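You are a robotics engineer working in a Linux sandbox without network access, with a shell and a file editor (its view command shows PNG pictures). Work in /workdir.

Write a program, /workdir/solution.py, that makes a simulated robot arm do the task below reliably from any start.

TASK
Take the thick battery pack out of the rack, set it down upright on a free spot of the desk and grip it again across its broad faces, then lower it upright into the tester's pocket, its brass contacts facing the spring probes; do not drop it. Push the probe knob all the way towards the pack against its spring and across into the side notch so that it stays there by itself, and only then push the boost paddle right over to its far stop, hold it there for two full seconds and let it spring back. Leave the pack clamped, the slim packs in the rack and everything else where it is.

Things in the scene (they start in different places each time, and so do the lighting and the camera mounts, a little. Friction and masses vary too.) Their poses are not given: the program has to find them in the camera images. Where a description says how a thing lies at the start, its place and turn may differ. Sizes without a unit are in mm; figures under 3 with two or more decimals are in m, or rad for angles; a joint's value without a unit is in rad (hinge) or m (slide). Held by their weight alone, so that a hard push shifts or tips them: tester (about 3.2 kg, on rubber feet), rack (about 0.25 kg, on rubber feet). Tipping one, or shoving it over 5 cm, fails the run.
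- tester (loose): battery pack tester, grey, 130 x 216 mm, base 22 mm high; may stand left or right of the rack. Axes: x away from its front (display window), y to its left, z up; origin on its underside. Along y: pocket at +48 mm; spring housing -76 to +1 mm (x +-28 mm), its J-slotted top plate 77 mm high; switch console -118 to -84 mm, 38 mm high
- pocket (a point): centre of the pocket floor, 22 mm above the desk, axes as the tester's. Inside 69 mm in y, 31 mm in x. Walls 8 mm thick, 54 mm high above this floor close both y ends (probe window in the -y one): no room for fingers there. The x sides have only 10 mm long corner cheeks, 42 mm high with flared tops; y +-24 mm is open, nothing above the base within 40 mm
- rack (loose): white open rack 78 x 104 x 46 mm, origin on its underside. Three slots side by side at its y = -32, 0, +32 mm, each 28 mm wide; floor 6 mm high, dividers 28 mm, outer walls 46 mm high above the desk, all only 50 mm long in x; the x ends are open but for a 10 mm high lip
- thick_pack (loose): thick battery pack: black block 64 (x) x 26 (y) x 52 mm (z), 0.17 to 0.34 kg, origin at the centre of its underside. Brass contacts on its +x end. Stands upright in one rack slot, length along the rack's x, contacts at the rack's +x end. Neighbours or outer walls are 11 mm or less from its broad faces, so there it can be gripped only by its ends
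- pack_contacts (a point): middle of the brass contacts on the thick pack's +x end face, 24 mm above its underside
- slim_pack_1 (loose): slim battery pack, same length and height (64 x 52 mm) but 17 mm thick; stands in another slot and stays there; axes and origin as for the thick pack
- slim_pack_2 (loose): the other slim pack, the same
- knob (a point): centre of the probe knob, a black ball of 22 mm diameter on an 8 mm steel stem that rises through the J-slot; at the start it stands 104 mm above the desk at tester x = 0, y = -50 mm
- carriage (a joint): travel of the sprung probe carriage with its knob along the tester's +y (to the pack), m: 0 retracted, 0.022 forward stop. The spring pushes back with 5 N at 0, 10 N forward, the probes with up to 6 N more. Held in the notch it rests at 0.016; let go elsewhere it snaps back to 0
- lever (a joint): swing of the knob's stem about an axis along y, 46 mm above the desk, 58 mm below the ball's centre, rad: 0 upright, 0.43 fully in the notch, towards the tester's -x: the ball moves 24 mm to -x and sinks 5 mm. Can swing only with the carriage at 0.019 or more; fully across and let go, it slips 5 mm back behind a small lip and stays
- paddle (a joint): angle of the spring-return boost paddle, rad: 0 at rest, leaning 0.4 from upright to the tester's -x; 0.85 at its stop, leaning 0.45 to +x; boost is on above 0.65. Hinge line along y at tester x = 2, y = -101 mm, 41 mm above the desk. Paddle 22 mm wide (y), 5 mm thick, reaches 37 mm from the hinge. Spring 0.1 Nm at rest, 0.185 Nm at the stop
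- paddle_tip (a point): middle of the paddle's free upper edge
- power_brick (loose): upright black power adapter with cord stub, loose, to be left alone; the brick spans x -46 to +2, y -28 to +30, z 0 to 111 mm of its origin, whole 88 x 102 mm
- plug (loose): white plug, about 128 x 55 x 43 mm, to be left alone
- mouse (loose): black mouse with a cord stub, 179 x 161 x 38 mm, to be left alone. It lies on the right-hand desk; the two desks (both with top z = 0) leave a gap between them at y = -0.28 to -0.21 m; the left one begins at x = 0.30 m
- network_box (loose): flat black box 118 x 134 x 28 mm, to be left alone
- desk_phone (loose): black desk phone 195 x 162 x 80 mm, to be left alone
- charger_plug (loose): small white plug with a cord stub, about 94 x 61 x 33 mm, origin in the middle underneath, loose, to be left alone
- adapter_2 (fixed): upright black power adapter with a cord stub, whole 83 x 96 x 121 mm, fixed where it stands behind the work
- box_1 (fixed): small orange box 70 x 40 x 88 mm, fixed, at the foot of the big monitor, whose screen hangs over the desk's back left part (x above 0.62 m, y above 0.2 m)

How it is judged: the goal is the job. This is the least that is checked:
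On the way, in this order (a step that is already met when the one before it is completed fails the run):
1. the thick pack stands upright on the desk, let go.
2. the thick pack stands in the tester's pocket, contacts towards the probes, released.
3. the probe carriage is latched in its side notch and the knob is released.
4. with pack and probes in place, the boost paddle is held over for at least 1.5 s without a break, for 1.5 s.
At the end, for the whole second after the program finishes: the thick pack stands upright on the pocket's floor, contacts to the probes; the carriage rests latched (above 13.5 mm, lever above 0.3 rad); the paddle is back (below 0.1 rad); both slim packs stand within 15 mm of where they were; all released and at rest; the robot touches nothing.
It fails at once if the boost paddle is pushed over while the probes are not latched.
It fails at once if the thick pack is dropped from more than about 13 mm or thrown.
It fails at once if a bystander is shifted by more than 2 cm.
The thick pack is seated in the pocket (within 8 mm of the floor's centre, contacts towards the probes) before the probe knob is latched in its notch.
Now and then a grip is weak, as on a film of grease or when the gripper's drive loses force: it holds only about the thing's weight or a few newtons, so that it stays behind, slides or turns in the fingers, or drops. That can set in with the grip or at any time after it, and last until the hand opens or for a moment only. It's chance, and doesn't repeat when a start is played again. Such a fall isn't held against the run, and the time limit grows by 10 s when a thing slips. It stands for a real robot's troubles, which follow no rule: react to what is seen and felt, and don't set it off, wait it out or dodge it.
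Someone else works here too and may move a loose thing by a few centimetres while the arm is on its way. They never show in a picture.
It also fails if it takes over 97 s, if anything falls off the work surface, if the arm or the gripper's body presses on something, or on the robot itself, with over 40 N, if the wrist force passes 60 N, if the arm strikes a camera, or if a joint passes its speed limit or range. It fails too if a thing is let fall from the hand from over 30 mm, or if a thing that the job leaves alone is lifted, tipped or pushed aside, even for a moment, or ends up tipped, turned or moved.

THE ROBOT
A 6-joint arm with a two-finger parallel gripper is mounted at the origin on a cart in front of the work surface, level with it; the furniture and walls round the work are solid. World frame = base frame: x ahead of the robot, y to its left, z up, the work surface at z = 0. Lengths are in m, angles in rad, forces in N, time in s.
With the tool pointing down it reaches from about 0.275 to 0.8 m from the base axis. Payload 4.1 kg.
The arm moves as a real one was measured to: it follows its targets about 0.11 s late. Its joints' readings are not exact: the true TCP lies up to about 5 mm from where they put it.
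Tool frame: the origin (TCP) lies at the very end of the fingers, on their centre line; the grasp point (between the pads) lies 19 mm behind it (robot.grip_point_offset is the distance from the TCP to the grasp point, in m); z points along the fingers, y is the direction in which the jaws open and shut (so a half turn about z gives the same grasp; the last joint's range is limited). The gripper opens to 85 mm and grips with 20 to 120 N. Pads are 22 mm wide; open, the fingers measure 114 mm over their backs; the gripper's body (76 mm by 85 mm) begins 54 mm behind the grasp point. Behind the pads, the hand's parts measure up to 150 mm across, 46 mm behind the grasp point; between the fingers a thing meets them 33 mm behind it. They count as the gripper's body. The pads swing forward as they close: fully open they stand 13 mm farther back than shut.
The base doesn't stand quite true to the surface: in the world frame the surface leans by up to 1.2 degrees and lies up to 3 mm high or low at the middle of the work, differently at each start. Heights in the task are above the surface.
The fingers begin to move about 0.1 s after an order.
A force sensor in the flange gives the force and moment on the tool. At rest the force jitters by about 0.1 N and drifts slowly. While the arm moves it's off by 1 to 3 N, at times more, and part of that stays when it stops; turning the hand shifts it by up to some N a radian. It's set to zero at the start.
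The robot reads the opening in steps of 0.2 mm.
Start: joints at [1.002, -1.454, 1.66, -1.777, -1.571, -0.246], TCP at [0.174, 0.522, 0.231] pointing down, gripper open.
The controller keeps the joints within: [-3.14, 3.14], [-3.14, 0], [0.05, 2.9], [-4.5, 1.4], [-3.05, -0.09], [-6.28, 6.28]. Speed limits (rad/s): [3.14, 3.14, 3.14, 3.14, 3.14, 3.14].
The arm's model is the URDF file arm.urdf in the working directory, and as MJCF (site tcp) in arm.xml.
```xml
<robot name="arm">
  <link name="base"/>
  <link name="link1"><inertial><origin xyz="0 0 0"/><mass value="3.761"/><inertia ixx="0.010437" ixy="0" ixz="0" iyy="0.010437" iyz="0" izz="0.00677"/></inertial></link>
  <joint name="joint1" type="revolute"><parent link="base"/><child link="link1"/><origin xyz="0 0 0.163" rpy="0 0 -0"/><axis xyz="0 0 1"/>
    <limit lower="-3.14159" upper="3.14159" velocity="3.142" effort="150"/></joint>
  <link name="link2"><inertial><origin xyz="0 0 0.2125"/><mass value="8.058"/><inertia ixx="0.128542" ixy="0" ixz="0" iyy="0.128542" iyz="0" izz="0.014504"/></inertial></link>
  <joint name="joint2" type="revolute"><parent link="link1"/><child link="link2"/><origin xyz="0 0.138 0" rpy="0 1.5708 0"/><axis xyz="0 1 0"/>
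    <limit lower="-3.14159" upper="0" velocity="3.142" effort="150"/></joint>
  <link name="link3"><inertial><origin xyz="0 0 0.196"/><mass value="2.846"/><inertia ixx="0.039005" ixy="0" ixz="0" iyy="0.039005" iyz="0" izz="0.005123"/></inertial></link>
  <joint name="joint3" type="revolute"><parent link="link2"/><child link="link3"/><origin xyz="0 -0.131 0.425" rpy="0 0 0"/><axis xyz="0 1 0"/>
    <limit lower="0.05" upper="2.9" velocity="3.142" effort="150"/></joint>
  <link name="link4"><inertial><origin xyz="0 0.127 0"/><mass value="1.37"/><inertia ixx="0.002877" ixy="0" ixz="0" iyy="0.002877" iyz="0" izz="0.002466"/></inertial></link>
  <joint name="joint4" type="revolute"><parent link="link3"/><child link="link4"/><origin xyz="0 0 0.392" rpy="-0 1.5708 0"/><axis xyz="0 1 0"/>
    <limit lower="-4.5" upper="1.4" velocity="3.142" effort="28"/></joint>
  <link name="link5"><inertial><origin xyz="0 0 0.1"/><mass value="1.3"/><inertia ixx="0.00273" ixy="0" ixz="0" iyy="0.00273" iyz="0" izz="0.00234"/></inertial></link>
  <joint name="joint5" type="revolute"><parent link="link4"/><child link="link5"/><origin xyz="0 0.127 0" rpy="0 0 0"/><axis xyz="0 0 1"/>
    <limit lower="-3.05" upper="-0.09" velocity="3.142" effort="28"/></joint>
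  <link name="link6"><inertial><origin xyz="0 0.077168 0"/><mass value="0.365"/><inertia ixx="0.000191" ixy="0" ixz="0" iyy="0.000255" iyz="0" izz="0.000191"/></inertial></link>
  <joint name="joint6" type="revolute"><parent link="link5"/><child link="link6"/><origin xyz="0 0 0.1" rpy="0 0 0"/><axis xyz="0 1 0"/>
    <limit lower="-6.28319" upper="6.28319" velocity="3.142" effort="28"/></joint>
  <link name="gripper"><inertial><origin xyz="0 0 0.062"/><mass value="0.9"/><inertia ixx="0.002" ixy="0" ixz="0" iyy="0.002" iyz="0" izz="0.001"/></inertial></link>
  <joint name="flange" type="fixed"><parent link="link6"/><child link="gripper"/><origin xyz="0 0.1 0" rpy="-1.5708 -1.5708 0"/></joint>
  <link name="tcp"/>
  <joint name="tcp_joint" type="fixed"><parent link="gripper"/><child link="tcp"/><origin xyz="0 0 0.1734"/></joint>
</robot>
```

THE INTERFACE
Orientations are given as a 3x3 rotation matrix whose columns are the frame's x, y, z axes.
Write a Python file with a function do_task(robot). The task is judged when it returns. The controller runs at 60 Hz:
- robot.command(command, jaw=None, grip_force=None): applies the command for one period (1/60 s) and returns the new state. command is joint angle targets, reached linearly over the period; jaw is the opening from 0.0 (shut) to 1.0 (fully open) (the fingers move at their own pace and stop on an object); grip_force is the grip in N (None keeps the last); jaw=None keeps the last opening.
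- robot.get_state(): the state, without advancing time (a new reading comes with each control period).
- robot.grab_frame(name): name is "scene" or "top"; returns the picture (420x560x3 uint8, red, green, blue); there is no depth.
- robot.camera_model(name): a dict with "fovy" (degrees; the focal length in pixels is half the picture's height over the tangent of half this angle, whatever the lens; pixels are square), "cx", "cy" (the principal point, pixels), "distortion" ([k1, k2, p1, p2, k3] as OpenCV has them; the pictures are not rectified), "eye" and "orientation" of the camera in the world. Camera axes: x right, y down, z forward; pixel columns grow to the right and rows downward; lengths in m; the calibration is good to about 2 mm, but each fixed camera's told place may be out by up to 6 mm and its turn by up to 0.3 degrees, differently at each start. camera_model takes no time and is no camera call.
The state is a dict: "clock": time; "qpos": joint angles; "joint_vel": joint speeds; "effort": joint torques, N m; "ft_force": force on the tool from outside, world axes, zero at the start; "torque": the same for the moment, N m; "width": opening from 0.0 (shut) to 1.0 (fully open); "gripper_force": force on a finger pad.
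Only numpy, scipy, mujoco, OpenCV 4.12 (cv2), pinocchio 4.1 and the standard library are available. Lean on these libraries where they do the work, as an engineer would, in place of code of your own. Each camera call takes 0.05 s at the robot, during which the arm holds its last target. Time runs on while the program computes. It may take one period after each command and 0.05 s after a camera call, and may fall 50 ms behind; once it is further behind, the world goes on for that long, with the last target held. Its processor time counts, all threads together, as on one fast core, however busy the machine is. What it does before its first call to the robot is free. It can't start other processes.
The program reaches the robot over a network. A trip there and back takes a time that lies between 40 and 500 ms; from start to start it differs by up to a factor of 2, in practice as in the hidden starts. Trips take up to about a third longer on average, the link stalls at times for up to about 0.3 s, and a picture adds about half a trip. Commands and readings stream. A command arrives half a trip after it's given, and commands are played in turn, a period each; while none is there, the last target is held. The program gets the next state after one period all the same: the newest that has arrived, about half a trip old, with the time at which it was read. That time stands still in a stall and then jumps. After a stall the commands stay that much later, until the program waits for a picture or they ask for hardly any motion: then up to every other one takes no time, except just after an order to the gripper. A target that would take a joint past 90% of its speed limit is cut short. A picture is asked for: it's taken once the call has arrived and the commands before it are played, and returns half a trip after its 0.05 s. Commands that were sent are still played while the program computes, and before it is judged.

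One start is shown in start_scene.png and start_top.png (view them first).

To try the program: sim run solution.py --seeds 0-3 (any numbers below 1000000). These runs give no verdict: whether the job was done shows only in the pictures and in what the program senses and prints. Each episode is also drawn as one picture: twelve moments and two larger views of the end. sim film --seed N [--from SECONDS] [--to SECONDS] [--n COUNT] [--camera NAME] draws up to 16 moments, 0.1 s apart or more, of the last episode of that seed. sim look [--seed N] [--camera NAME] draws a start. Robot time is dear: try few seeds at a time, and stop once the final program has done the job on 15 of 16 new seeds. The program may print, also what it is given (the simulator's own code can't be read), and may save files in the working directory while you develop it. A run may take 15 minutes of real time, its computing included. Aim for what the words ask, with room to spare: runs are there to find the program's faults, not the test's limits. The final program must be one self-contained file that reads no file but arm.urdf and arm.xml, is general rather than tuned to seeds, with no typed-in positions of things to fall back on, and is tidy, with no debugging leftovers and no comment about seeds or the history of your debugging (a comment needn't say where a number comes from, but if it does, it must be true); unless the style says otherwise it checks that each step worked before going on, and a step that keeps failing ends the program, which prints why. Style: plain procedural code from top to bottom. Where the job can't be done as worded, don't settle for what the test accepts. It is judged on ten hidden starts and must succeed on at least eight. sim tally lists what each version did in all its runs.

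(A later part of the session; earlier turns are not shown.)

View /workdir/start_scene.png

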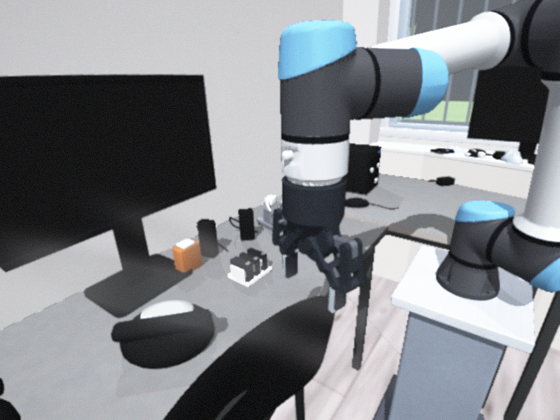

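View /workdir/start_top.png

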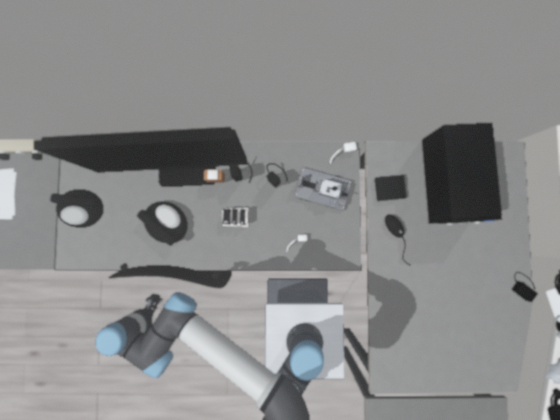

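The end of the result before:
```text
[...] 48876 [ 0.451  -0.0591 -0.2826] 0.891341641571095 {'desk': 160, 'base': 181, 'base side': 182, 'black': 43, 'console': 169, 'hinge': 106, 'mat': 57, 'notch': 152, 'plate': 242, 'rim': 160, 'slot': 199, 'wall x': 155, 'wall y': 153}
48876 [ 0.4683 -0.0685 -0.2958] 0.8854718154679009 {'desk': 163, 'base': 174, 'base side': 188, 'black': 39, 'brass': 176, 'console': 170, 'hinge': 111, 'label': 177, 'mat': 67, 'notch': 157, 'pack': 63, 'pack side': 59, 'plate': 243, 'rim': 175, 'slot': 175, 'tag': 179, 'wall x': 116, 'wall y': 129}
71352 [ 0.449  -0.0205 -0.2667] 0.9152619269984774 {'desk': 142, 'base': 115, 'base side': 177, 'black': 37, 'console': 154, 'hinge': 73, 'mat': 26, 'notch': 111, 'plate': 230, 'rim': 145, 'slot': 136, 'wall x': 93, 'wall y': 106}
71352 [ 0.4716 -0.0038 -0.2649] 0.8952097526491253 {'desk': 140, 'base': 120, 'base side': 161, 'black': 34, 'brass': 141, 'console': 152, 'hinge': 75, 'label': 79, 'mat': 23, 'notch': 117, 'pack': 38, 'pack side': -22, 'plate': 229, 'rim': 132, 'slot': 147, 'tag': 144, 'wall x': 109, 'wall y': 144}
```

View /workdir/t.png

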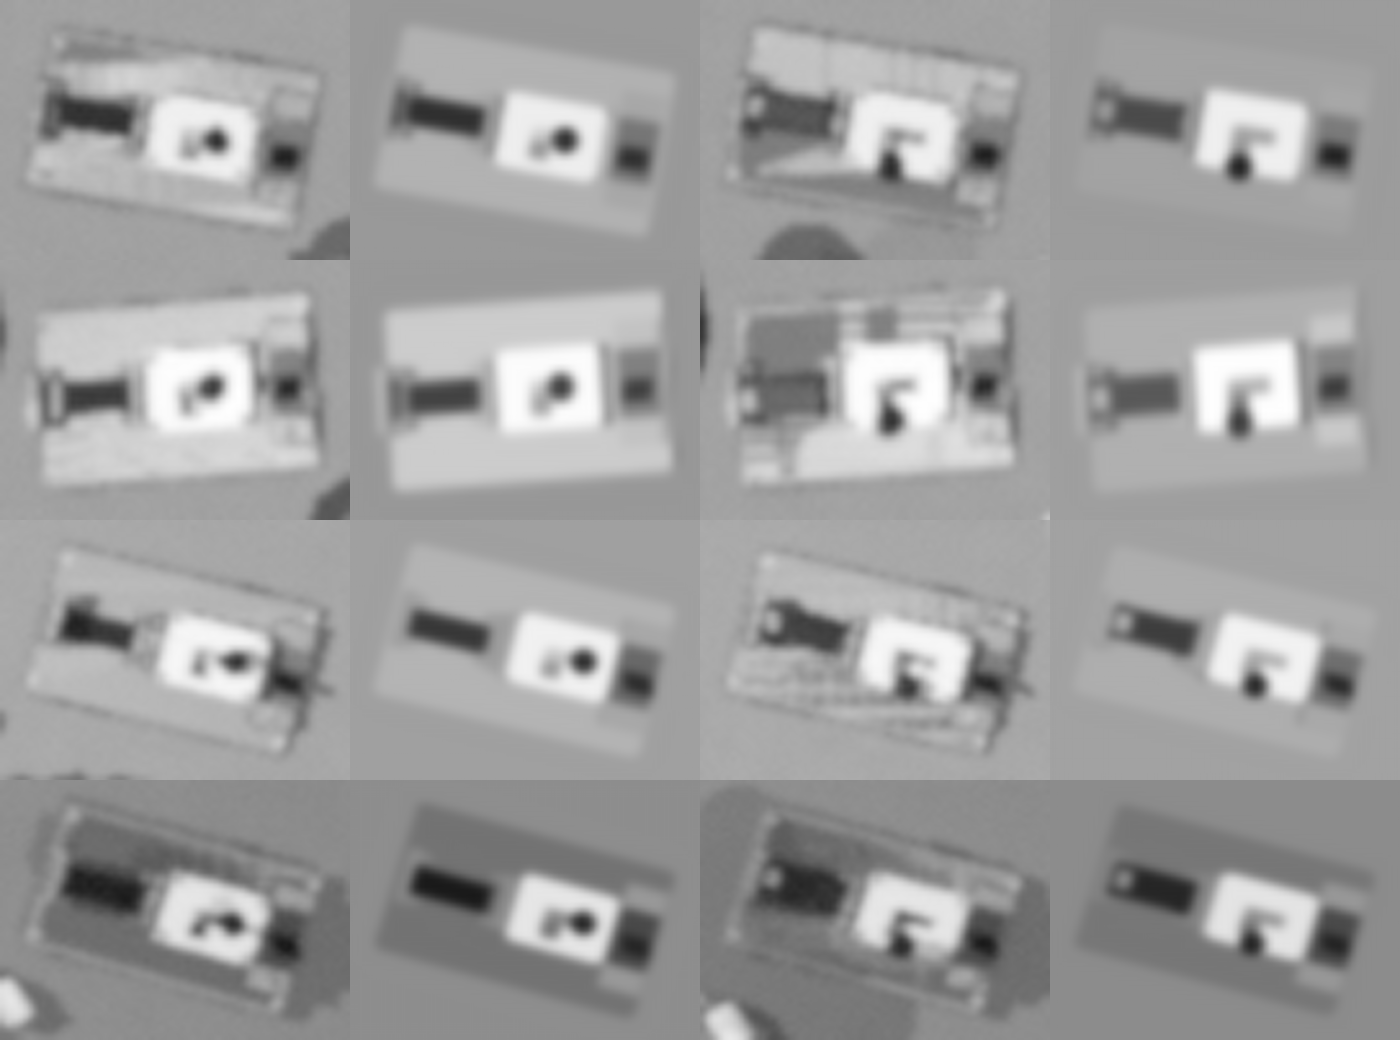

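```bash
cd /workdir; sed -n '/^# -* moving the arm/,$p' solution.py | head -420
```

```bash
cd /workdir; sed -n '/^# -* moving the arm/,$p' solution.py | tail -n +421; sed -n 1,60p solution.py
```

```text
# ---------------------------------------------------------------- moving the arm

ARM_MODEL = mujoco.MjModel.from_xml_path("arm.xml")
ARM_DATA = mujoco.MjData(ARM_MODEL)


def tcp_pose(joints):
    ARM_DATA.qpos[:] = joints
    mujoco.mj_kinematics(ARM_MODEL, ARM_DATA)
    return ARM_DATA.site("tcp").xpos.copy(), ARM_DATA.site("tcp").xmat.reshape(3, 3).copy()


def hand_axes(yaw, tilt=0.0):
    """The hand points down with its jaws along `yaw`, then is tilted about the jaws' line."""
    return Rotation.from_euler("xz", [tilt, yaw]).as_matrix() @ [[0, 1, 0], [1, 0, 0], [0, 0, -1]]


def solve_joints(hand, joints):
    """Joint angles near `joints` for a hand pose (x, y, z, yaw, tilt)."""
    jacobian, axes = np.zeros((6, 6)), hand_axes(*hand[3:])
    for _ in range(30):
        position, reached = tcp_pose(joints)
        error = np.r_[hand[:3] - position, Rotation.from_matrix(axes @ reached.T).as_rotvec()]
        if np.abs(error).max() < 1e-6:
            if np.all((joints > ARM_MODEL.jnt_range[:, 0]) & (joints < ARM_MODEL.jnt_range[:, 1])):
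                return joints
            break
        mujoco.mj_comPos(ARM_MODEL, ARM_DATA)
        mujoco.mj_jacSite(ARM_MODEL, ARM_DATA, jacobian[:3], jacobian[3:], ARM_DATA.site("tcp").id)
        change = np.linalg.solve(jacobian, error)
        joints = joints + change * min(1, 0.3 / np.abs(change).max())
    raise Setback("the place is out of the arm's reach")


def connect(robot):
    state = robot.get_state()
    position, axes = tcp_pose(state["qpos"])
    return SimpleNamespace(robot=robot, states=[state], joints=np.array(state["qpos"]), jaw=1.0, force=40,
                           hand=np.r_[position, np.arctan2(axes[1, 1], axes[0, 1]), 0.0], held_width=None,
                           held_at=position, hang=0.0)


def tcp_now(arm):
    return tcp_pose(arm.states[-1]["qpos"])[0]


def opening(arm):
    return arm.states[-1]["width"] * FULL_OPENING


def holding(arm):
    return arm.held_width is not None and abs(opening(arm) - arm.held_width) < 4 * MM


def tick(arm, hand=None):
    """One control period. Tells whether a new reading came."""
    if hand is not None:
        arm.joints, arm.hand = solve_joints(hand, arm.joints), hand
    state = arm.robot.command(arm.joints, arm.jaw, arm.force)
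    if state["clock"] <= arm.states[-1]["clock"]:
        return False
    arm.states.append(state)
    if holding(arm):
        arm.held_at = tcp_now(arm)
    return True


def hold(arm, seconds):
    """Keep still until that much time's worth of readings has come."""
    count = 0
    while count < seconds * RATE:
        count += tick(arm)


def settle(arm):
    """Wait until the arm has caught up with its target, or as near as a load lets it."""
    readings = 0
    while readings < RATE:
        if tick(arm):
            readings += 1
            state = arm.states[-1]
            near = np.abs(state["qpos"] - arm.joints).max() < (0.002 if readings < 0.3 * RATE else 0.01)
            if near and np.abs(state["joint_vel"]).max() < 0.02:
                return


def check_held(arm):
    if arm.held_width is not None and not holding(arm):
        raise Setback("it slipped out of the fingers")


def move(arm, position, yaw=None, tilt=0.0, speed=0.5, stop=None):
    """A smooth straight move, cut short if stop() holds."""
    start = arm.hand
    span = np.r_[position, start[3] if yaw is None else yaw, tilt] - start
    path = [arm.joints]
    for share in np.linspace(0.125, 1, 8):
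        path.append(solve_joints(start + share * span, path[-1]))
    length, sweep = np.linalg.norm(span[:3]), 8 * np.abs(np.diff(path, axis=0)).max()
    count = int(RATE * max(0.2, 1.875 * length / speed, np.sqrt(3 * length), 1.875 * sweep / 2.2, np.sqrt(0.7 * sweep)))
    for u in np.arange(1, count + 1) / count:
        tick(arm, start + span * u ** 3 * (10 - 15 * u + 6 * u * u))
        if stop and stop():
            return


def shift(arm, offset, speed=0.5):
    move(arm, arm.hand[:3] + offset, tilt=arm.hand[4], speed=speed)


def rise(arm, z=TRAVEL_Z, speed=0.5):
    if arm.hand[2] < z - MM:
        shift(arm, (z - arm.hand[2]) * UP, speed)


def set_jaw(arm, width):
    arm.jaw = width / FULL_OPENING


def open_jaw(arm, width):
    arm.held_width = None
    set_jaw(arm, width)
    for _ in range(int(1.5 * RATE)):
        tick(arm)
        if abs(opening(arm) - width) < 2 * MM:
            return
    raise Setback("the fingers are blocked")


def grip(arm, width, force):
    """Close on something that should be `width` wide."""
    before, arm.jaw, arm.force = opening(arm), 0.0, force
    for _ in range(2 * RATE):
        tick(arm)
        recent = [state["width"] * FULL_OPENING for state in arm.states[-8:]]
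        if max(recent) < before - 2 * MM and np.ptp(recent) < 0.3 * MM:
            break
    if abs(opening(arm) - width) > 3 * MM:
        raise Setback(f"the fingers closed to {opening(arm) / MM:.0f} mm instead of {width / MM:.0f} mm")
    arm.held_width = opening(arm)


def load(states):
    """Mean force and moment of some readings."""
    return np.mean([np.r_[state["ft_force"], state["torque"]] for state in states], axis=0)


def rest_load(arm):
    settle(arm)
    hold(arm, 0.05)
    return load(arm.states[-5:])


def side_force(change):
    """Level force on the fingertips, from the moment, which is much steadier than the force reading."""
    return np.array([-change[4], change[3], 0.0]) / WRIST_TO_TCP


def creep(arm, path, stop):
    """Follow the TCP positions of `path`, a period each, until stop() holds. Tells whether it did.

    While the link stalls, and for as long again, the arm waits, so that it never runs on blindly.
    """
    pause = 0
    for position in chain(path, [None] * int(0.2 * RATE)):
        while True:
            moving = pause <= 2 and position is not None
            fresh = tick(arm, np.r_[position, arm.hand[3:]] if moving else None)
            pause = max(pause - 1, 0) if fresh else pause + 1
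            check_held(arm)
            if fresh and stop():
                return True
            if moving or position is None:
                break
    return False


def line(start, end, speed):
    return list(np.linspace(start, end, int(np.linalg.norm(end - start) / speed * RATE) + 2)[1:])


def feel_down(arm, legs, limit=3.5):
    """Go down through (height, speed) legs until something is touched, and ease off at once.

    Returns None, or the TCP height at the touch and the load that it caused.
    """
    rest = rest_load(arm)
    path = [arm.hand[:3]]
    for z, speed in legs:
        if z < path[-1][2]:
            path += line(path[-1], np.r_[arm.hand[:2], z], speed)

    def touched():
        change = load(arm.states[-2:]) - rest
        return change[2] > limit + (2 if arm.held_width else 0) or np.linalg.norm(side_force(change)) > limit

    if not creep(arm, path, touched):
        return None
    z, first = tcp_now(arm)[2], len(arm.states) - 1
    for position in np.linspace(arm.hand[:3], np.r_[arm.hand[:2], z], 3)[1:]:
        tick(arm, np.r_[position, arm.hand[3:]])
    hold(arm, 0.25)
    hardest = sorted(arm.states[first:], key=lambda state: np.linalg.norm(state["ft_force"] - rest[:3]))[-7:]
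    print("touch", round(z, 4), load(hardest) - rest)
    return SimpleNamespace(z=z, load=load(hardest) - rest)


def leaning(arm, rest, path, force):
    """The same path, raised or lowered as it goes so that the hand presses down with about `force`."""
    sunk = 0.0
    for position in path:
        pressing = (load(arm.states[-3:]) - rest)[2]
        sunk = np.clip(sunk + 0.2 * MM / RATE * (force - pressing), -2 * MM, 4 * MM)
        yield position - sunk * UP


def resistance(states, rest, direction):
    change = load(states) - rest
    return -(side_force(change) + change[2] * UP) @ direction


def push_to_stop(arm, rest, path, direction, spring):
    """Follow a path until the force against `direction` rises sharply above `spring`. Tells whether it did."""
    def at_stop():
        now, earlier = arm.states[-3:], arm.states[-13:-10]
        gone = (tcp_pose(now[1]["qpos"])[0] - tcp_pose(earlier[1]["qpos"])[0]) @ direction
        force = resistance(now, rest, direction)
        return force > spring + 10 or force > max(spring, resistance(earlier, rest, direction)) + 0.6 + gone / MM

    return creep(arm, path, at_stop)


def lift(arm):
    """Lift the gripped pack to travel height; should the pads go slack on the way, put it back."""
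    def slack():
        return arm.states[-1]["gripper_force"] < 0.5 * arm.force

    start = arm.hand[:3]
    move(arm, start + 30 * MM * UP, speed=0.11, stop=slack)
    if not slack():
        move(arm, np.r_[start[:2], TRAVEL_Z], speed=0.4, stop=slack)
    hold(arm, 0.05)
    if slack():
        hold(arm, 0.15)
        check_held(arm)
        move(arm, np.r_[start[:2], min(arm.hand[2], start[2] + GRIP_DEPTH + 5 * MM)])
        feel_down(arm, [(start[2], FEEL_SPEED)])
        open_jaw(arm, min(arm.held_width + 30 * MM, FULL_OPENING))
        raise Setback("the grip went weak")


# ---------------------------------------------------------------- finding things

def look(arm, world):
    """Draw the hand back to the desk's front edge, take both pictures and find the tester."""
    rise(arm)
    aside = np.clip(arm.hand[1] + (0.1 if arm.hand[1] < 0.2 else -0.22 if holding(arm) else -0.1), -0.05, 0.3)
    move(arm, [0.36 if holding(arm) else 0.31, aside, TRAVEL_Z + 0.02], speed=0.35 if holding(arm) else 0.6)
    settle(arm)
    world.top_image = grey(arm.robot.grab_frame("top"))
    world.scene_image = grey(arm.robot.grab_frame("scene"))
    world.plan = plan_view(world.top, world.top_image, 0.055)
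    find_tester(world)


def find_tester(world):
    model = tester_model(world.loaded, world.latched)
    if world.tester is None:
        pose = search(world.plan, model, np.radians(np.arange(-180, 180, 10)))
    else:
        pose = search(world.plan, model, world.tester.pose[2] + np.radians(np.arange(-24, 25, 6)), world.tester.pose)
    found = fit(world.top, world.top_image, model, pose, margin=2)
    print("tester", found.pose, round(found.explained, 2), round(found.misfit, 2))
    if found.explained < 0.5:
        raise Setback("the tester is not to be seen")
    world.tester = found


def second_opinion(world, fits):
    """Of several fits to the top picture, the one that both cameras together like best."""
    reach, matches, misfits = 8, [], []
    for found in fits:
        rows, cols = area = window(world.scene, found.model, found.pose, 2)
        sketch = render(world.scene, found.model, found.pose, area, typical_shades(found.model))
        around = world.scene_image[rows.start - reach:rows.stop + reach, cols.start - reach:cols.stop + reach]
        _, match, _, at = cv2.minMaxLoc(cv2.matchTemplate(around, sketch, cv2.TM_CCOEFF_NORMED))
        shifted = SimpleNamespace(**vars(world.scene))
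        shifted.K = shifted.K + np.c_[np.zeros((3, 2)), [at[0] - reach, at[1] - reach, 0]]
        matches.append(match)
        misfits.append(fit(shifted, world.scene_image, found.model, found.pose, 5, found.margin).misfit)
    in_sight = max(matches) > 0.6
    print("opinions", np.round([f.misfit for f in fits], 2), np.round(misfits, 2), np.round(matches, 2))
    return fits[np.argmin(np.log([found.misfit for found in fits]) + in_sight * np.log(misfits))]


def find_rack(world):
    """Find the rack, which way round it stands, and the slot with the thick pack."""
    pose = search(world.plan, rack_model(None), np.radians(np.arange(-90, 90, 7.5)))
    ways = [[fit(world.top, world.top_image, rack_model(slot), pose + [0, 0, turn], 5, 0) for slot in (-1, 0, 1)]
            for turn in (0, np.pi)]
    fits = min(ways, key=lambda way: min(found.misfit for found in way))
    best = second_opinion(world, fits)
    rack = fit(world.top, world.top_image, best.model, best.pose)
    if rack.explained < 0.55:
        raise Setback("the rack is not to be seen")
    world.rack, world.slot = rack, [found is best for found in fits].index(True) - 1
    world.black, world.desk = rack.shade["pack"], rack.shade["desk"]
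    world.first_image = world.top_image
    print("rack", rack.pose, world.slot, round(rack.explained, 2))


def lightness(world, plan):
    """0 where it is as dark as the packs, 1 where it is as light as the desk."""
    return np.float32((plan - world.black) / (world.desk - world.black))


def still_in_rack(world):
    """Follow the rack, should it have been moved, and tell whether the thick pack is in its slot."""
    models = [rack_model(world.slot, emptied) for emptied in (False, True)]
    yaws = world.rack.pose[2] + np.radians(np.arange(-30, 31, 7.5))
    fits = [fit(world.top, world.top_image, model, search(world.plan, model, yaws, world.rack.pose)) for model in models]
    world.rack = max(fits, key=lambda found: found.explained)
    print("in rack?", world.rack.pose, [round(f.explained, 2) for f in fits])
    return world.rack is fits[0]


def find_free_spot(world, leaning_over=None):
    """A clear place on the left-hand desk, seen by both cameras, with a short way to and from it.

    For turning a fallen pack over, the hand needs more room to the left and right.
    """
    def clearance(blocked, stretch=1.0):
        return distance_transform_edt(~blocked, sampling=(CELL / stretch, CELL))

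    def edges(plan):
        return cv2.morphologyEx(cv2.GaussianBlur(plan, (0, 0), 0.7), cv2.MORPH_GRADIENT, np.ones((3, 3)))

    x, y = map_cells()
    usable = (x > 0.39) & (np.hypot(x, y) < 0.68) & (y > -0.14) & (y < 0.45) & ((x < 0.52) | (y < 0.1))
    plan, side = plan_view(world.top, world.top_image, 0), plan_view(world.scene, world.scene_image, 0.02)
    desk, side_desk = np.median(plan[usable]), np.median(side[usable])
    cords = np.maximum(*(cv2.morphologyEx(plan, kind, np.ones((7, 7))) for kind in (cv2.MORPH_BLACKHAT, cv2.MORPH_TOPHAT)))
    things = (lightness(world, plan) < 0.25) | (plan > 1.15 * desk) | (cords > 0.12 * desk)
    if leaning_over is not None:
        things &= clearance(footprint(leaning_over)) > 15 * MM
    room = clearance(things | footprint(world.tester) | footprint(world.rack), 1.0 if leaning_over is None else 1.5)
    hidden = (edges(side) > 0.15 * side_desk) | (side < 0.5 * side_desk)
    ways = sum(np.hypot(x - thing.pose[0], y - thing.pose[1]) for thing in (leaning_over or world.rack, world.tester))
    merit = (np.minimum(room, 0.105) + 0.3 * np.minimum(clearance(edges(plan) > 0.07 * desk), 0.05)
             + 0.3 * np.minimum(clearance(hidden), 0.04) - 0.04 * ways)
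    merit[~usable | (room < 0.06)] = -np.inf
    best = merit.argmax()
    print("spot", x.flat[best].round(3), y.flat[best].round(3), room.flat[best].round(3))
    if merit.flat[best] == -np.inf:
        raise Setback("there is no free spot on the desk")
    return for_arm(world, [x.flat[best], y.flat[best], 0])[:2]


def fit_pack(world, posture, near, radius, yaws, taken):
    """The best fit of a pack on the desk. Shadows would mislead the search, so the lighter shades are cut off."""
    model, fits = resting_pack_model(posture), []
    for cut in (0.33, 0.7):
        plan = np.where(taken, np.float32(cut), np.clip(lightness(world, world.plan), -0.2, cut))
        ceiling = TYPICAL_SHADE["pack"] + cut * (TYPICAL_SHADE["desk"] - TYPICAL_SHADE["pack"])
        fits.append(fit(world.top, world.top_image, model, search(plan, model, yaws, near, radius, ceiling), margin=3))
    return min(fits, key=lambda found: found.misfit)


def shows_tag(world, found):
    return lightness(world, found.shade["tag"]) > lightness(world, found.shade["pack"]) + 0.3


def find_pack(arm, world):
    """The pack on the desk, or None. It is looked for standing as it was put down, else in any posture."""
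    black_things = lightness(world, plan_view(world.top, world.first_image, 0.055)) < 0.2
    x, y = map_cells()
    hand = unproject(world.top, project(world.top, arm.hand[:3] + 0.08 * UP), 0.055)[0]
    taken = (distance_transform_edt(~black_things) < 3) | footprint(world.tester) | footprint(world.rack)
    taken |= (x < 0.31) | (np.hypot(x - hand[0], y - hand[1]) < 0.09)

    def plausible(found, least):
        return (found.explained > least and lightness(world, found.shade["pack"]) < 0.5
                and taken[footprint(found)].mean() < 0.3 and (found.model.posture[2, 2] < 0.5 or shows_tag(world, found)))

    if world.put_at is not None:
        found = fit_pack(world, POSTURES[0], world.put_at, 0.06, world.put_at[2] + np.radians(np.arange(-40, 41, 8)), taken)
        print("pack", found.pose, round(found.explained, 2), round(found.misfit, 2), {k: round(v) for k, v in found.shade.items()})
        if plausible(found, 0.87):
            return found
        world.put_at = None
    fits = []
    for posture in POSTURES:
        found = fit_pack(world, posture, arm.held_at, 0.13, np.radians(np.arange(-180, 180, 12)), taken)
        fits += [found, fit_pack(world, posture, found.pose, 0.025, [found.pose[2] + np.pi], taken)]
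    for i, found in enumerate(fits):
        if found.explained > 0.7: print("fallen?", i // 2, found.pose, round(found.explained, 2), round(found.misfit, 2), plausible(found, 0.8))
    fits = [found for found in fits if plausible(found, 0.8)]
    return second_opinion(world, fits) if fits else None


def seen_in_pocket(world):
    """Whether the pack's tag shows where it does when the pack stands in the pocket the right way round."""
    return shows_tag(world, fit(world.top, world.top_image, tester_model(loaded=True), world.tester.pose))


def find_knob(world):
    """The lever's angle and the carriage's travel: the place along the J-slot where the black ball shows."""
    def shade(place):
        pixel = project(world.top, to_world(world.tester.pose, *ball_position(*place)))[0]
        return cv2.getRectSubPix(world.top_image, (4, 4), tuple(pixel)).mean()

    places = (KNOB_AT_REST, (0.18, 19 * MM), KNOB_LATCHED)
    print("knob", [round(shade(p)) for p in places])
    return min(places, key=shade)


def sight_cap(arm, world):
    """Compare where the arm says its blue wrist cap is with where the top camera sees it."""
    cap = tcp_now(arm) + CAP_HEIGHT * UP
    corner = np.int32(project(world.top, cap)[0]) - 26
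```

```text
    crop = arm.robot.grab_frame("top")[corner[1]:corner[1] + 53, corner[0]:corner[0] + 53].astype(np.float32)
    blue = cv2.resize(crop[..., 2] - crop[..., 0], None, fx=4, fy=4, interpolation=cv2.INTER_CUBIC)
    inside, outside = np.median(blue[90:122, 90:122]), np.percentile(blue, 30)
    if inside - outside < 10:
        raise Setback("the wrist cap is not to be seen")
    outlines = cv2.findContours(np.uint8(blue > (inside + outside) / 2), cv2.RETR_EXTERNAL, cv2.CHAIN_APPROX_NONE)[0]
    outline = max(outlines, key=lambda c: cv2.pointPolygonTest(c, (106, 106), True))
    rim = unproject(world.top, (outline + 0.5) / 4 - 0.5 + corner, cap[2])[:, :2]
    # On the side nearer the camera the cap's blue flank shows as well, so that side is left out.
    rim = rim[(rim - rim.mean(0)) @ (cap - world.top.eye)[:2] > -0.04 * CAP_RADIUS]
    seen = least_squares(lambda c: np.linalg.norm(rim - c, axis=1) - CAP_RADIUS, cap[:2], loss="soft_l1", f_scale=MM / 2).x
    print("cap", cap[:2], (cap[:2] - seen) / MM, round(inside - outside))
    world.sightings += list(zip(offset_terms(seen, at_cap=True), cap[:2] - seen))


def offset_terms(place, at_cap=False):
    """How the x and y offsets from camera to arm depend on unknowns of unit spread.

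    These are a shift, a turn, a stretch, and a lean between the desk and the height of the cap.
    """
    x, y = 0.005 * (place[:2] - WORK_MIDDLE)
    lean = 1.5 * MM * at_cap
    return np.array([[8 * MM, 0, -y, x, lean, 0], [0, 8 * MM, x, y, 0, lean]])


def estimate(observations, size, noise):
    """The likeliest values of unknowns of unit spread, and their covariance, from (terms, value) pairs."""
    terms = np.reshape([terms for terms, _ in observations], (-1, size)) / noise
    spread = np.linalg.inv(np.eye(size) + terms.T @ terms)
    return spread @ terms.T @ np.array([value for _, value in observations]) / noise, spread


def surface(world, place):
    """The desk's height at a place, from the touches so far, and how far that may be out."""
    def terms(point):
        return np.r_[3.5 * MM, 0.01 * (point[:2] - WORK_MIDDLE)]

    plane, spread = estimate([(terms(point), point[2]) for point in world.touches], 3, MM)
    return terms(place) @ plane, 2.5 * MM + 2.4 * np.sqrt(terms(place) @ spread @ terms(place))


def levelled(world, seen):
    """A place found on the plane z = 0, moved along its ray on to the desk as it really lies."""
    level = surface(world, seen)[0]
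    return np.r_[seen[:2] + (world.top.eye - seen)[:2] * level / world.top.eye[2], seen[2] + level]


def for_arm(world, pose, x=0.0, y=0.0, z=0.0):
    """Where the arm has to go for a point on a thing that the top camera sees at `pose`."""
    point = levelled(world, to_world(pose, x, y, z))
    return point + np.r_[offset_terms(point) @ estimate(world.sightings, 6, 1.2 * MM)[0], 0]


def check_unmoved(arm, world, thing, name):
    """From above a thing the arm hides it, so the scene camera tells whether it is still in place."""
    reach = 12
    rows, cols = area = window(world.scene, thing.model, thing.pose, 4)
    mask = cv2.dilate(np.uint8(soften(world.scene, cv2.compare(draw(world.scene, thing.model, thing.pose, area), 0, cv2.CMP_GT)) > 128),
                      np.ones((5, 5)))
    before = edge_field(world.scene_image[area]) * mask[..., None]
    now = grey(arm.robot.grab_frame("scene"))[rows.start - reach:rows.stop + reach, cols.start - reach:cols.stop + reach]
    _, score, _, at = cv2.minMaxLoc(cv2.matchTemplate(edge_field(now), before, cv2.TM_CCORR) / np.sum(before ** 2))
    print("unmoved?", name, round(score, 2), np.subtract(at, reach))
    if at != (reach, reach) or score < 0.35:
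        raise Setback(f"the {name} has been moved")


# ---------------------------------------------------------------- the steps

def hover(arm, position, yaw):
    """Go over a place, at travel height if it is far or something is carried, then down to it."""
    if position[0] > 0.62 and position[1] > 0.16:
        raise Setback("the monitor hangs over that place")
    z = TRAVEL_Z if np.linalg.norm(position[:2] - arm.hand[:2]) > 0.11 or holding(arm) else position[2]
    rise(arm, z)
    check_held(arm)
    move(arm, np.r_[position[:2], max(position[2], z)], yaw, speed=0.35 if holding(arm) else 0.6)
    check_held(arm)
    if position[2] < z:
        move(arm, position)
    settle(arm)


def touch_top(arm, world, height, sure=True):
    """Lower the shut fingers on to something of a known height, and so learn the desk's height there.

    Unless sure of what is there, the fingers feel their way right from where they are.
    """
    level, doubt = surface(world, arm.hand)
    if sure:
        shift(arm, (level + height + doubt + MM - arm.hand[2]) * UP)
    touch = feel_down(arm, [(level + height + doubt, FEEL_SPEED), (level + height - doubt, TOUCH_SPEED)])
    if touch is None or touch.z > level + height + doubt + MM:
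        raise Setback("the top of the pack is not where it should be")
    world.touches.append(np.r_[arm.hand[:2], touch.z - height])
    shift(arm, 3 * MM * UP)
    return touch.z


def grip_from_above(arm, top, height, width, force):
    """With the shut fingers just over the pack's `top`: open them, go down round it and grip."""
    gap = min(width + 36 * MM, FULL_OPENING)
    open_jaw(arm, gap)
    drawn_back = 13 * MM * (gap / FULL_OPENING) ** 3
    shift(arm, (top + 2 * MM - drawn_back - arm.hand[2]) * UP)
    if feel_down(arm, [(top - drawn_back - 3 * MM, FEEL_SPEED)]):
        raise Setback("the open fingers landed on something")
    arm.hang = max(height - GRIP_DEPTH, 3 * MM)
    move(arm, np.r_[arm.hand[:2], top - height + arm.hang])
    settle(arm)
    grip(arm, width, force)


def take_from_rack(arm, world):
    def above_pack(z):
        return for_arm(world, world.rack.pose, 0, world.slot * SLOT_PITCH, z)

    set_jaw(arm, 0)
    hover(arm, above_pack(0.085), nearest_turn(world.rack.pose[2], 0, np.pi))
    sight_cap(arm, world)
    check_unmoved(arm, world, world.rack, "rack")
    move(arm, above_pack(0.073))
    grip_from_above(arm, touch_top(arm, world, RACK_FLOOR + PACK_HEIGHT), PACK_HEIGHT, PACK_LENGTH, 40)
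    world.contacts = world.rack.pose[2] - arm.hand[3]
    lift(arm)


def lower_to_desk(arm, world):
    """Lower the held pack until it rests on the desk, and let go."""
    level, doubt = surface(world, arm.hand)
    z = level + arm.hang
    touch = feel_down(arm, [(z + doubt, FEEL_SPEED), (z - doubt - 2 * MM, TOUCH_SPEED)])
    open_jaw(arm, min(arm.held_width + 30 * MM, FULL_OPENING))
    if touch is None:
        raise Setback("the pack did not meet the desk")


def put_down(arm, world, spot, yaw):
    """Carry the pack to a spot and set it down, allowing for its having slid down in the fingers."""
    level, doubt = surface(world, spot)
    hover(arm, np.r_[spot, level + doubt + arm.hang + 27 * MM], nearest_turn(yaw, MIDDLE_YAW))
    lower_to_desk(arm, world)


def stand_on_desk(arm, world, spot):
    """Stand the held pack on the desk, turned much as it will be in the pocket."""
    # Edges that run along the top camera's pixel rows can't be located finely: keep them slanted.
    slant = nearest_turn(world.tester.pose[2], 0, np.pi / 2)
    facing = world.tester.pose[2] - slant + np.copysign(max(abs(slant), 0.2), slant) - np.pi / 2
    world.centred = arm.held_width > PACK_HEIGHT
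    put_down(arm, world, spot, facing - world.contacts)
    world.put_at = np.r_[spot, facing]


def turn_over(arm, world, pack):
    """Give a fallen pack a quarter turn towards upright: move it to a roomy spot, then roll the hand over it."""
    axes = rot_z(pack.pose[2]) @ pack.model.posture
    hinge = np.cross(axes[:, 2], UP) if abs(axes[2, 2]) < 0.5 else axes[:, 0]
    width, length, height = (np.abs(direction @ axes) @ PACK_SIZE for direction in (hinge, np.cross(UP, hinge), UP))
    spot = find_free_spot(world, leaning_over=pack)
    hinge_yaw = np.arctan2(hinge[1], hinge[0])
    yaw = nearest_turn(hinge_yaw, MIDDLE_YAW, np.pi)
    set_jaw(arm, 0)
    hover(arm, for_arm(world, pack.pose, z=height + 32 * MM), yaw)
    grip_from_above(arm, touch_top(arm, world, height, sure=False), height, width, 40)
    lift(arm)
    # With the jaws pointing away from the base, the hand leans to the sides, where the wrist has room.
    put_down(arm, world, spot, np.arctan2(spot[1], spot[0]))
    lean = np.pi / 4 * np.sign(np.cos(hinge_yaw - yaw))
    level = arm.hand[2] - arm.hang
    beyond_centre = 31 * MM - np.sqrt(0.5) * (length + height) / 2
    move(arm, np.r_[spot, level + height / 2] + beyond_centre * hand_axes(arm.hand[3], -lean)[:, 2], tilt=-lean)
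    settle(arm)
    grip(arm, width, 40)
    arm.hang = length / 2 - np.sqrt(0.5) * beyond_centre
    shift(arm, 25 * MM * UP)
    move(arm, np.r_[spot, level + arm.hang + 16 * MM], tilt=lean)
    check_held(arm)
    lower_to_desk(arm, world)
    shift(arm, -50 * MM * hand_axes(*arm.hand[3:])[:, 2] + 20 * MM * UP)
    move(arm, np.r_[spot, TRAVEL_Z])


def grip_across(arm, world, pack):
    set_jaw(arm, 0)
    hover(arm, for_arm(world, pack.pose, z=0.075), nearest_turn(pack.pose[2] + np.pi / 2, MIDDLE_YAW, np.pi))
    sight_cap(arm, world)
    check_unmoved(arm, world, pack, "pack")
    place, facing = for_arm(world, pack.pose)[:2], pack.pose[2]
    put_at, world.put_at = world.put_at, None
    if put_at is not None and world.centred: print("pack error", (put_at[:2] - place) @ rot_z(put_at[2])[:2, :2], facing - put_at[2])
    if put_at is not None and world.centred and np.linalg.norm(put_at[:2] - place) < 8 * MM and abs(facing - put_at[2]) < 0.08:
        # It stands where the fingers left it, centred lengthwise: one more tie between camera and arm.
        facing, along = put_at[2], rot_z(put_at[2])[:2, 0]
        seen = levelled(world, to_world(pack.pose, 0, 0, 0))
        world.sightings.append((along @ offset_terms(seen), along @ (put_at - seen)[:2]))
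        place += along * (along @ (put_at[:2] - place))
    move(arm, np.r_[place, arm.hand[2] - 10 * MM], nearest_turn(facing + np.pi / 2, arm.hand[3], np.pi))
    grip_from_above(arm, touch_top(arm, world, PACK_HEIGHT), PACK_HEIGHT, PACK_WIDTH, 60)
    world.contacts = facing - arm.hand[3]
    lift(arm)


def insert(arm, world):
    """Lower the held pack into the pocket, stepping aside from whatever it touches. Tells whether it went in."""
    pose = world.tester.pose
    axes = rot_z(pose[2])
    level, doubt = surface(world, to_world(pose, 0, POCKET_Y, 0))
    floor, cheeks, walls = level + arm.hang + np.array([POCKET_FLOOR, CHEEK_TOP, WALL_TOP])
    clear = arm.hang + WALL_TOP + GRIP_DEPTH
    hover(arm, for_arm(world, pose, 0, POCKET_Y, clear + 4 * MM), nearest_turn(pose[2] - np.pi / 2 - world.contacts, MIDDLE_YAW))
    sight_cap(arm, world)
    check_unmoved(arm, world, world.tester, "tester")
    move(arm, for_arm(world, pose, 0, POCKET_Y, clear - 6 * MM))
    legs = [(walls + doubt, FEEL_SPEED), (walls - doubt, 12 * MM), (floor + doubt, FEEL_SPEED), (floor - doubt - 5 * MM, TOUCH_SPEED)]
    for _ in range(5):
        touch = feel_down(arm, legs)
        if touch is None:
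            return False
        force, moment = touch.load[:3] @ axes, touch.load[3:] @ axes
        from_below = force[2] > np.hypot(force[0], force[1])
        if from_below and touch.z < floor + 10 * MM:
            open_jaw(arm, 44 * MM)
            return True
        if from_below and touch.z < cheeks - 10 * MM:
            return False    # it has slid or turned in the fingers
        if from_below and touch.z > (cheeks + walls) / 2:
            end = np.sign(moment[0] - (WRIST_TO_TCP + arm.hang) * force[1])
            aside = [0, -3 * MM * end, 0]
        else:
            aside = np.r_[force[:2], 0] / np.hypot(force[0], force[1]) * 2 * MM
        print("aside", aside, force, moment)
        shift(arm, 3 * MM * UP)
        check_unmoved(arm, world, world.tester, "tester")
        shift(arm, axes @ aside)
    return False


def check_seated(arm, world, sure):
    """Touch the top of the pack in the pocket: it must be as low as the pocket's floor lets it be."""
    above = for_arm(world, world.tester.pose, 0, POCKET_Y, 0.09 if sure else 0.125)
    if sure:
        shift(arm, (above[2] - arm.hand[2]) * UP)
    else:
        hover(arm, above, nearest_turn(world.tester.pose[2], MIDDLE_YAW, np.pi))
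    open_jaw(arm, 0)
    touch_top(arm, world, POCKET_FLOOR + PACK_HEIGHT, sure)
    world.loaded = True


def load_tester(arm, world):
    """Bring the pack into the pocket, from wherever it has got to."""
    if world.rack is None:
        find_rack(world)
    if not holding(arm) and still_in_rack(world):
        world.spot = find_free_spot(world)
        take_from_rack(arm, world)
    if holding(arm) and arm.held_width > PACK_HEIGHT:
        stand_on_desk(arm, world, world.spot)
        look(arm, world)
        still_in_rack(world)
    if not holding(arm):
        pack = find_pack(arm, world)
        if pack is None and seen_in_pocket(world):
            return check_seated(arm, world, sure=False)
        if pack is None:
            raise Setback("the pack is not to be seen on the desk, in the rack or in the pocket")
        if pack.model.posture[2, 2] < 0.5:
            turn_over(arm, world, pack)
            raise Setback("the pack had fallen over")
        grip_across(arm, world, pack)
    if not insert(arm, world):
        stand_on_desk(arm, world, find_free_spot(world))
        raise Setback("the pack did not go into the pocket")
    check_seated(arm, world, sure=True)


def work_knob(arm, world, lever, carriage):
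    """Grip the ball, push it to its stop, swing it across and ease it back. Tells whether it was felt to catch."""
    pose = world.tester.pose
    axes = rot_z(pose[2])
    across, forward, _ = axes.T
    # The hand stands a little ahead of the ball, so that closing pushes it along, not against its back stop.
    place = for_arm(world, pose, *ball_position(lever, carriage + 3 * MM)) - 11 * MM * UP
    set_jaw(arm, 48 * MM)
    hover(arm, place + 28 * MM * UP, nearest_turn(pose[2] + np.pi / 2, MIDDLE_YAW, np.pi))
    check_unmoved(arm, world, world.tester, "tester")
    if feel_down(arm, [(place[2] + 8 * MM, FEEL_SPEED), (place[2], 40 * MM)]):
        raise Setback("the fingers landed on the knob")
    rest = rest_load(arm)
    grip(arm, KNOB_GRIP, 50)

    # The spring is about as strong as the tester's hold on the desk, so the hand leans on the tester meanwhile.
    near_stop = place + max(16 * MM - carriage, 0) * forward
    path = line(place, near_stop, 20 * MM) + line(near_stop, place + (28 * MM - carriage) * forward, 4 * MM)
    stopped = push_to_stop(arm, rest, leaning(arm, rest, path, LEAN), forward, spring=14)
    print("knob stop", stopped, (arm.hand[:3] - place) @ forward, resistance(arm.states[-3:], rest, forward), (load(arm.states[-3:]) - rest)[2])
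    front = tcp_now(arm)
    if (arm.hand[:3] - near_stop) @ forward > 0:
        shift(arm, -1.2 * MM * forward)
        pushing, start = rest_load(arm), arm.hand[:3]
        angles = np.r_[np.arange(lever, NOTCH_ANGLE, 0.4 / RATE), np.arange(NOTCH_ANGLE, NOTCH_ANGLE + 0.13, 0.09 / RATE)]
        arc = [start + axes @ (ball_position(angle, 0) - ball_position(lever, 0)) for angle in angles]
        creep(arm, leaning(arm, rest, arc, 0.7 * LEAN), lambda: resistance(arm.states[-2:], pushing, -across) > 3.5)
        print("swing", (start - arm.hand[:3]) @ across)
        shift(arm, 0.5 * MM * across)
    back = line(arm.hand[:3], arm.hand[:3] - 28 * MM * forward, 10 * MM)
    creep(arm, leaning(arm, rest, back, 0.3 * LEAN), lambda: resistance(arm.states[-2:], rest, forward) < 6)
    eased = (front - tcp_now(arm)) @ forward
    print("eased", eased)
    open_jaw(arm, 48 * MM)
    return 4.5 * MM < eased < 11 * MM


def latch_probes(arm, world):
    """Put the knob into its notch, unless it has been felt to catch there and is seen to have stayed."""
    if not (world.latched and find_knob(world) == KNOB_LATCHED):
        world.latched = False
        world.latched = work_knob(arm, world, *find_knob(world))
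        look(arm, world)
        if not (world.latched and find_knob(world) == KNOB_LATCHED):
            raise Setback("the knob did not stay in its notch")


def boost(arm, world):
    """Push the paddle to its stop with the side of the shut fingers, hold it there and let it back."""
    latch_probes(arm, world)
    pose = world.tester.pose
    across = rot_z(pose[2])[:, 0]
    place = for_arm(world, pose, -34 * MM, PADDLE_Y, 69 * MM)
    set_jaw(arm, 0)
    hover(arm, place + 55 * MM * UP, nearest_turn(pose[2] + np.pi / 2, MIDDLE_YAW, np.pi))
    check_unmoved(arm, world, world.tester, "tester")
    move(arm, place + 13 * MM * UP)
    if feel_down(arm, [(place[2], FEEL_SPEED)]):
        raise Setback("the fingers landed on the paddle")
    rest = rest_load(arm)

    # Past upright the fingers follow the paddle downwards, which presses the tester to the desk instead of turning it.
    upright = place + 26 * MM * across - MM * UP
    slope, face = (np.cos(angle) * across - np.sin(angle) * UP for angle in (0.65, PADDLE_LEAN))
    at_stop = not creep(arm, line(place, upright, 25 * MM), lambda: resistance(arm.states[-2:], rest, across) > 14)
    at_stop = at_stop and push_to_stop(arm, rest, line(upright, upright + 16 * MM * slope, 4 * MM), face, spring=7)
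    first = len(arm.states)
    print("paddle stop", at_stop, (arm.hand[:3] - upright) @ slope, resistance(arm.states[-3:], rest, face))
    hold(arm, HOLD_TIME)
    forces = [resistance([state], rest, face) for state in arm.states[first:]]
    print("hold", min(forces), max(forces))
    move(arm, place, speed=0.08)
    if not at_stop or min(forces) < 6:
        raise Setback("the paddle was not held at its stop")


def back_off(arm):
    """After a setback: let go of anything but a well-held pack and rise clear."""
    hold(arm, 0.2)
    if not holding(arm):
        arm.held_width = None
        if opening(arm) > 10 * MM:
            open_jaw(arm, min(opening(arm) + 20 * MM, FULL_OPENING))
    rise(arm, speed=0.25)


def persist(arm, world, step, tries):
    """Try a step until it works, with a fresh look after each setback. Tells whether it did."""
    for attempt in range(tries):
        try:
            if attempt:
                back_off(arm)
                look(arm, world)
            step(arm, world)
            return True
        except Setback as setback:
            print(f"Setback in {step.__name__}: {setback}.")
    print(f"Giving up: {step.__name__} failed {tries} times.")
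    return False


def do_task(robot):
    arm = connect(robot)
    world = SimpleNamespace(top=make_camera(robot.camera_model("top"), 1.0, 0.56),
                            scene=make_camera(robot.camera_model("scene"), 0.7, 0.0),
                            tester=None, rack=None, touches=[], sightings=[], put_at=None, loaded=False, latched=False)
    rise(arm, 0.25)
    for step, tries in ((look, 2), (load_tester, 7), (latch_probes, 4), (boost, 3), (look, 2)):
        if not persist(arm, world, step, tries):
            return
    find_knob(world)
    print("Done.")
"""Move the thick battery pack from its rack into the tester, latch the probes, hold the boost paddle.

Things are found by fitting simple solid models to the top picture. That camera is tied to the
arm by watching the blue wrist cap and the pack the arm has set down; heights come from touch.
Lengths are in m, except in the solid models and where they are multiplied by MM.
"""
from itertools import chain
from types import SimpleNamespace

import cv2
import mujoco
import numpy as np
from scipy.ndimage import distance_transform_edt
from scipy.optimize import least_squares
from scipy.spatial.transform import Rotation

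MM = 1e-3
RATE = 60
UP = np.array([0.0, 0.0, 1.0])

FULL_OPENING = 85 * MM
WRIST_TO_TCP = 0.2734       # moments are reported about the last joint's origin
CAP_HEIGHT, CAP_RADIUS = 0.320, 0.0363   # rim of the blue wrist cap, above the TCP
FEEL_SPEED, TOUCH_SPEED = 17 * MM, 10 * MM      # where a touch is possible, and where it is expected
TRAVEL_Z = 0.16             # TCP height that clears everything on the desk
MIDDLE_YAW = -0.8           # hand yaws are chosen near this, well inside the last joint's range
GRIP_DEPTH = 34 * MM        # TCP below the top of a gripped pack

PACK_SIZE = np.array([64, 26, 52]) * MM
PACK_LENGTH, PACK_WIDTH, PACK_HEIGHT = PACK_SIZE
POSTURES = Rotation.from_euler("xy", [(0, 0), (90, 0), (-90, 0), (180, 0), (0, 90), (0, -90)], degrees=True).as_matrix()
SLOT_PITCH, RACK_FLOOR = 32 * MM, 6 * MM
POCKET_Y, POCKET_FLOOR, CHEEK_TOP, WALL_TOP = 48 * MM, 22 * MM, 64 * MM, 76 * MM
KNOB_Y, KNOB_Z, STEM, NOTCH_ANGLE = -50 * MM, 104 * MM, 58 * MM, 0.43
KNOB_AT_REST, KNOB_LATCHED = (0.0, 0.0), (NOTCH_ANGLE, 16 * MM)    # lever, carriage
KNOB_GRIP = 20 * MM         # the 22 mm ball sinks into the pads a little
PADDLE_Y, PADDLE_LEAN = -101 * MM, 0.45
HOLD_TIME = 2.3
LEAN = 20                   # N, pressing the tester on to the desk while its knob is pushed

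WORK_MIDDLE = np.array([0.5, 0.13])     # about which the errors of camera and desk are reckoned
MAP_ORIGIN, MAP_SHAPE, CELL = np.array([0.25, -0.40]), (330, 190), 3 * MM   # plan view: rows y, columns x
FINE = 6                    # drawn samples per pixel, each way


class Setback(Exception):
    """A step did not work this time."""


def rot_z(angle):
    return Rotation.from_euler("z", angle).as_matrix()


def nearest_turn(angle, near, period=2 * np.pi):
    """The angle, give or take whole periods, that lies closest to `near`."""
    return angle + period * round((near - angle) / period)


def to_world(pose, x, y, z):
    """A point given in the axes of a thing whose pose is (x, y, yaw)."""
```

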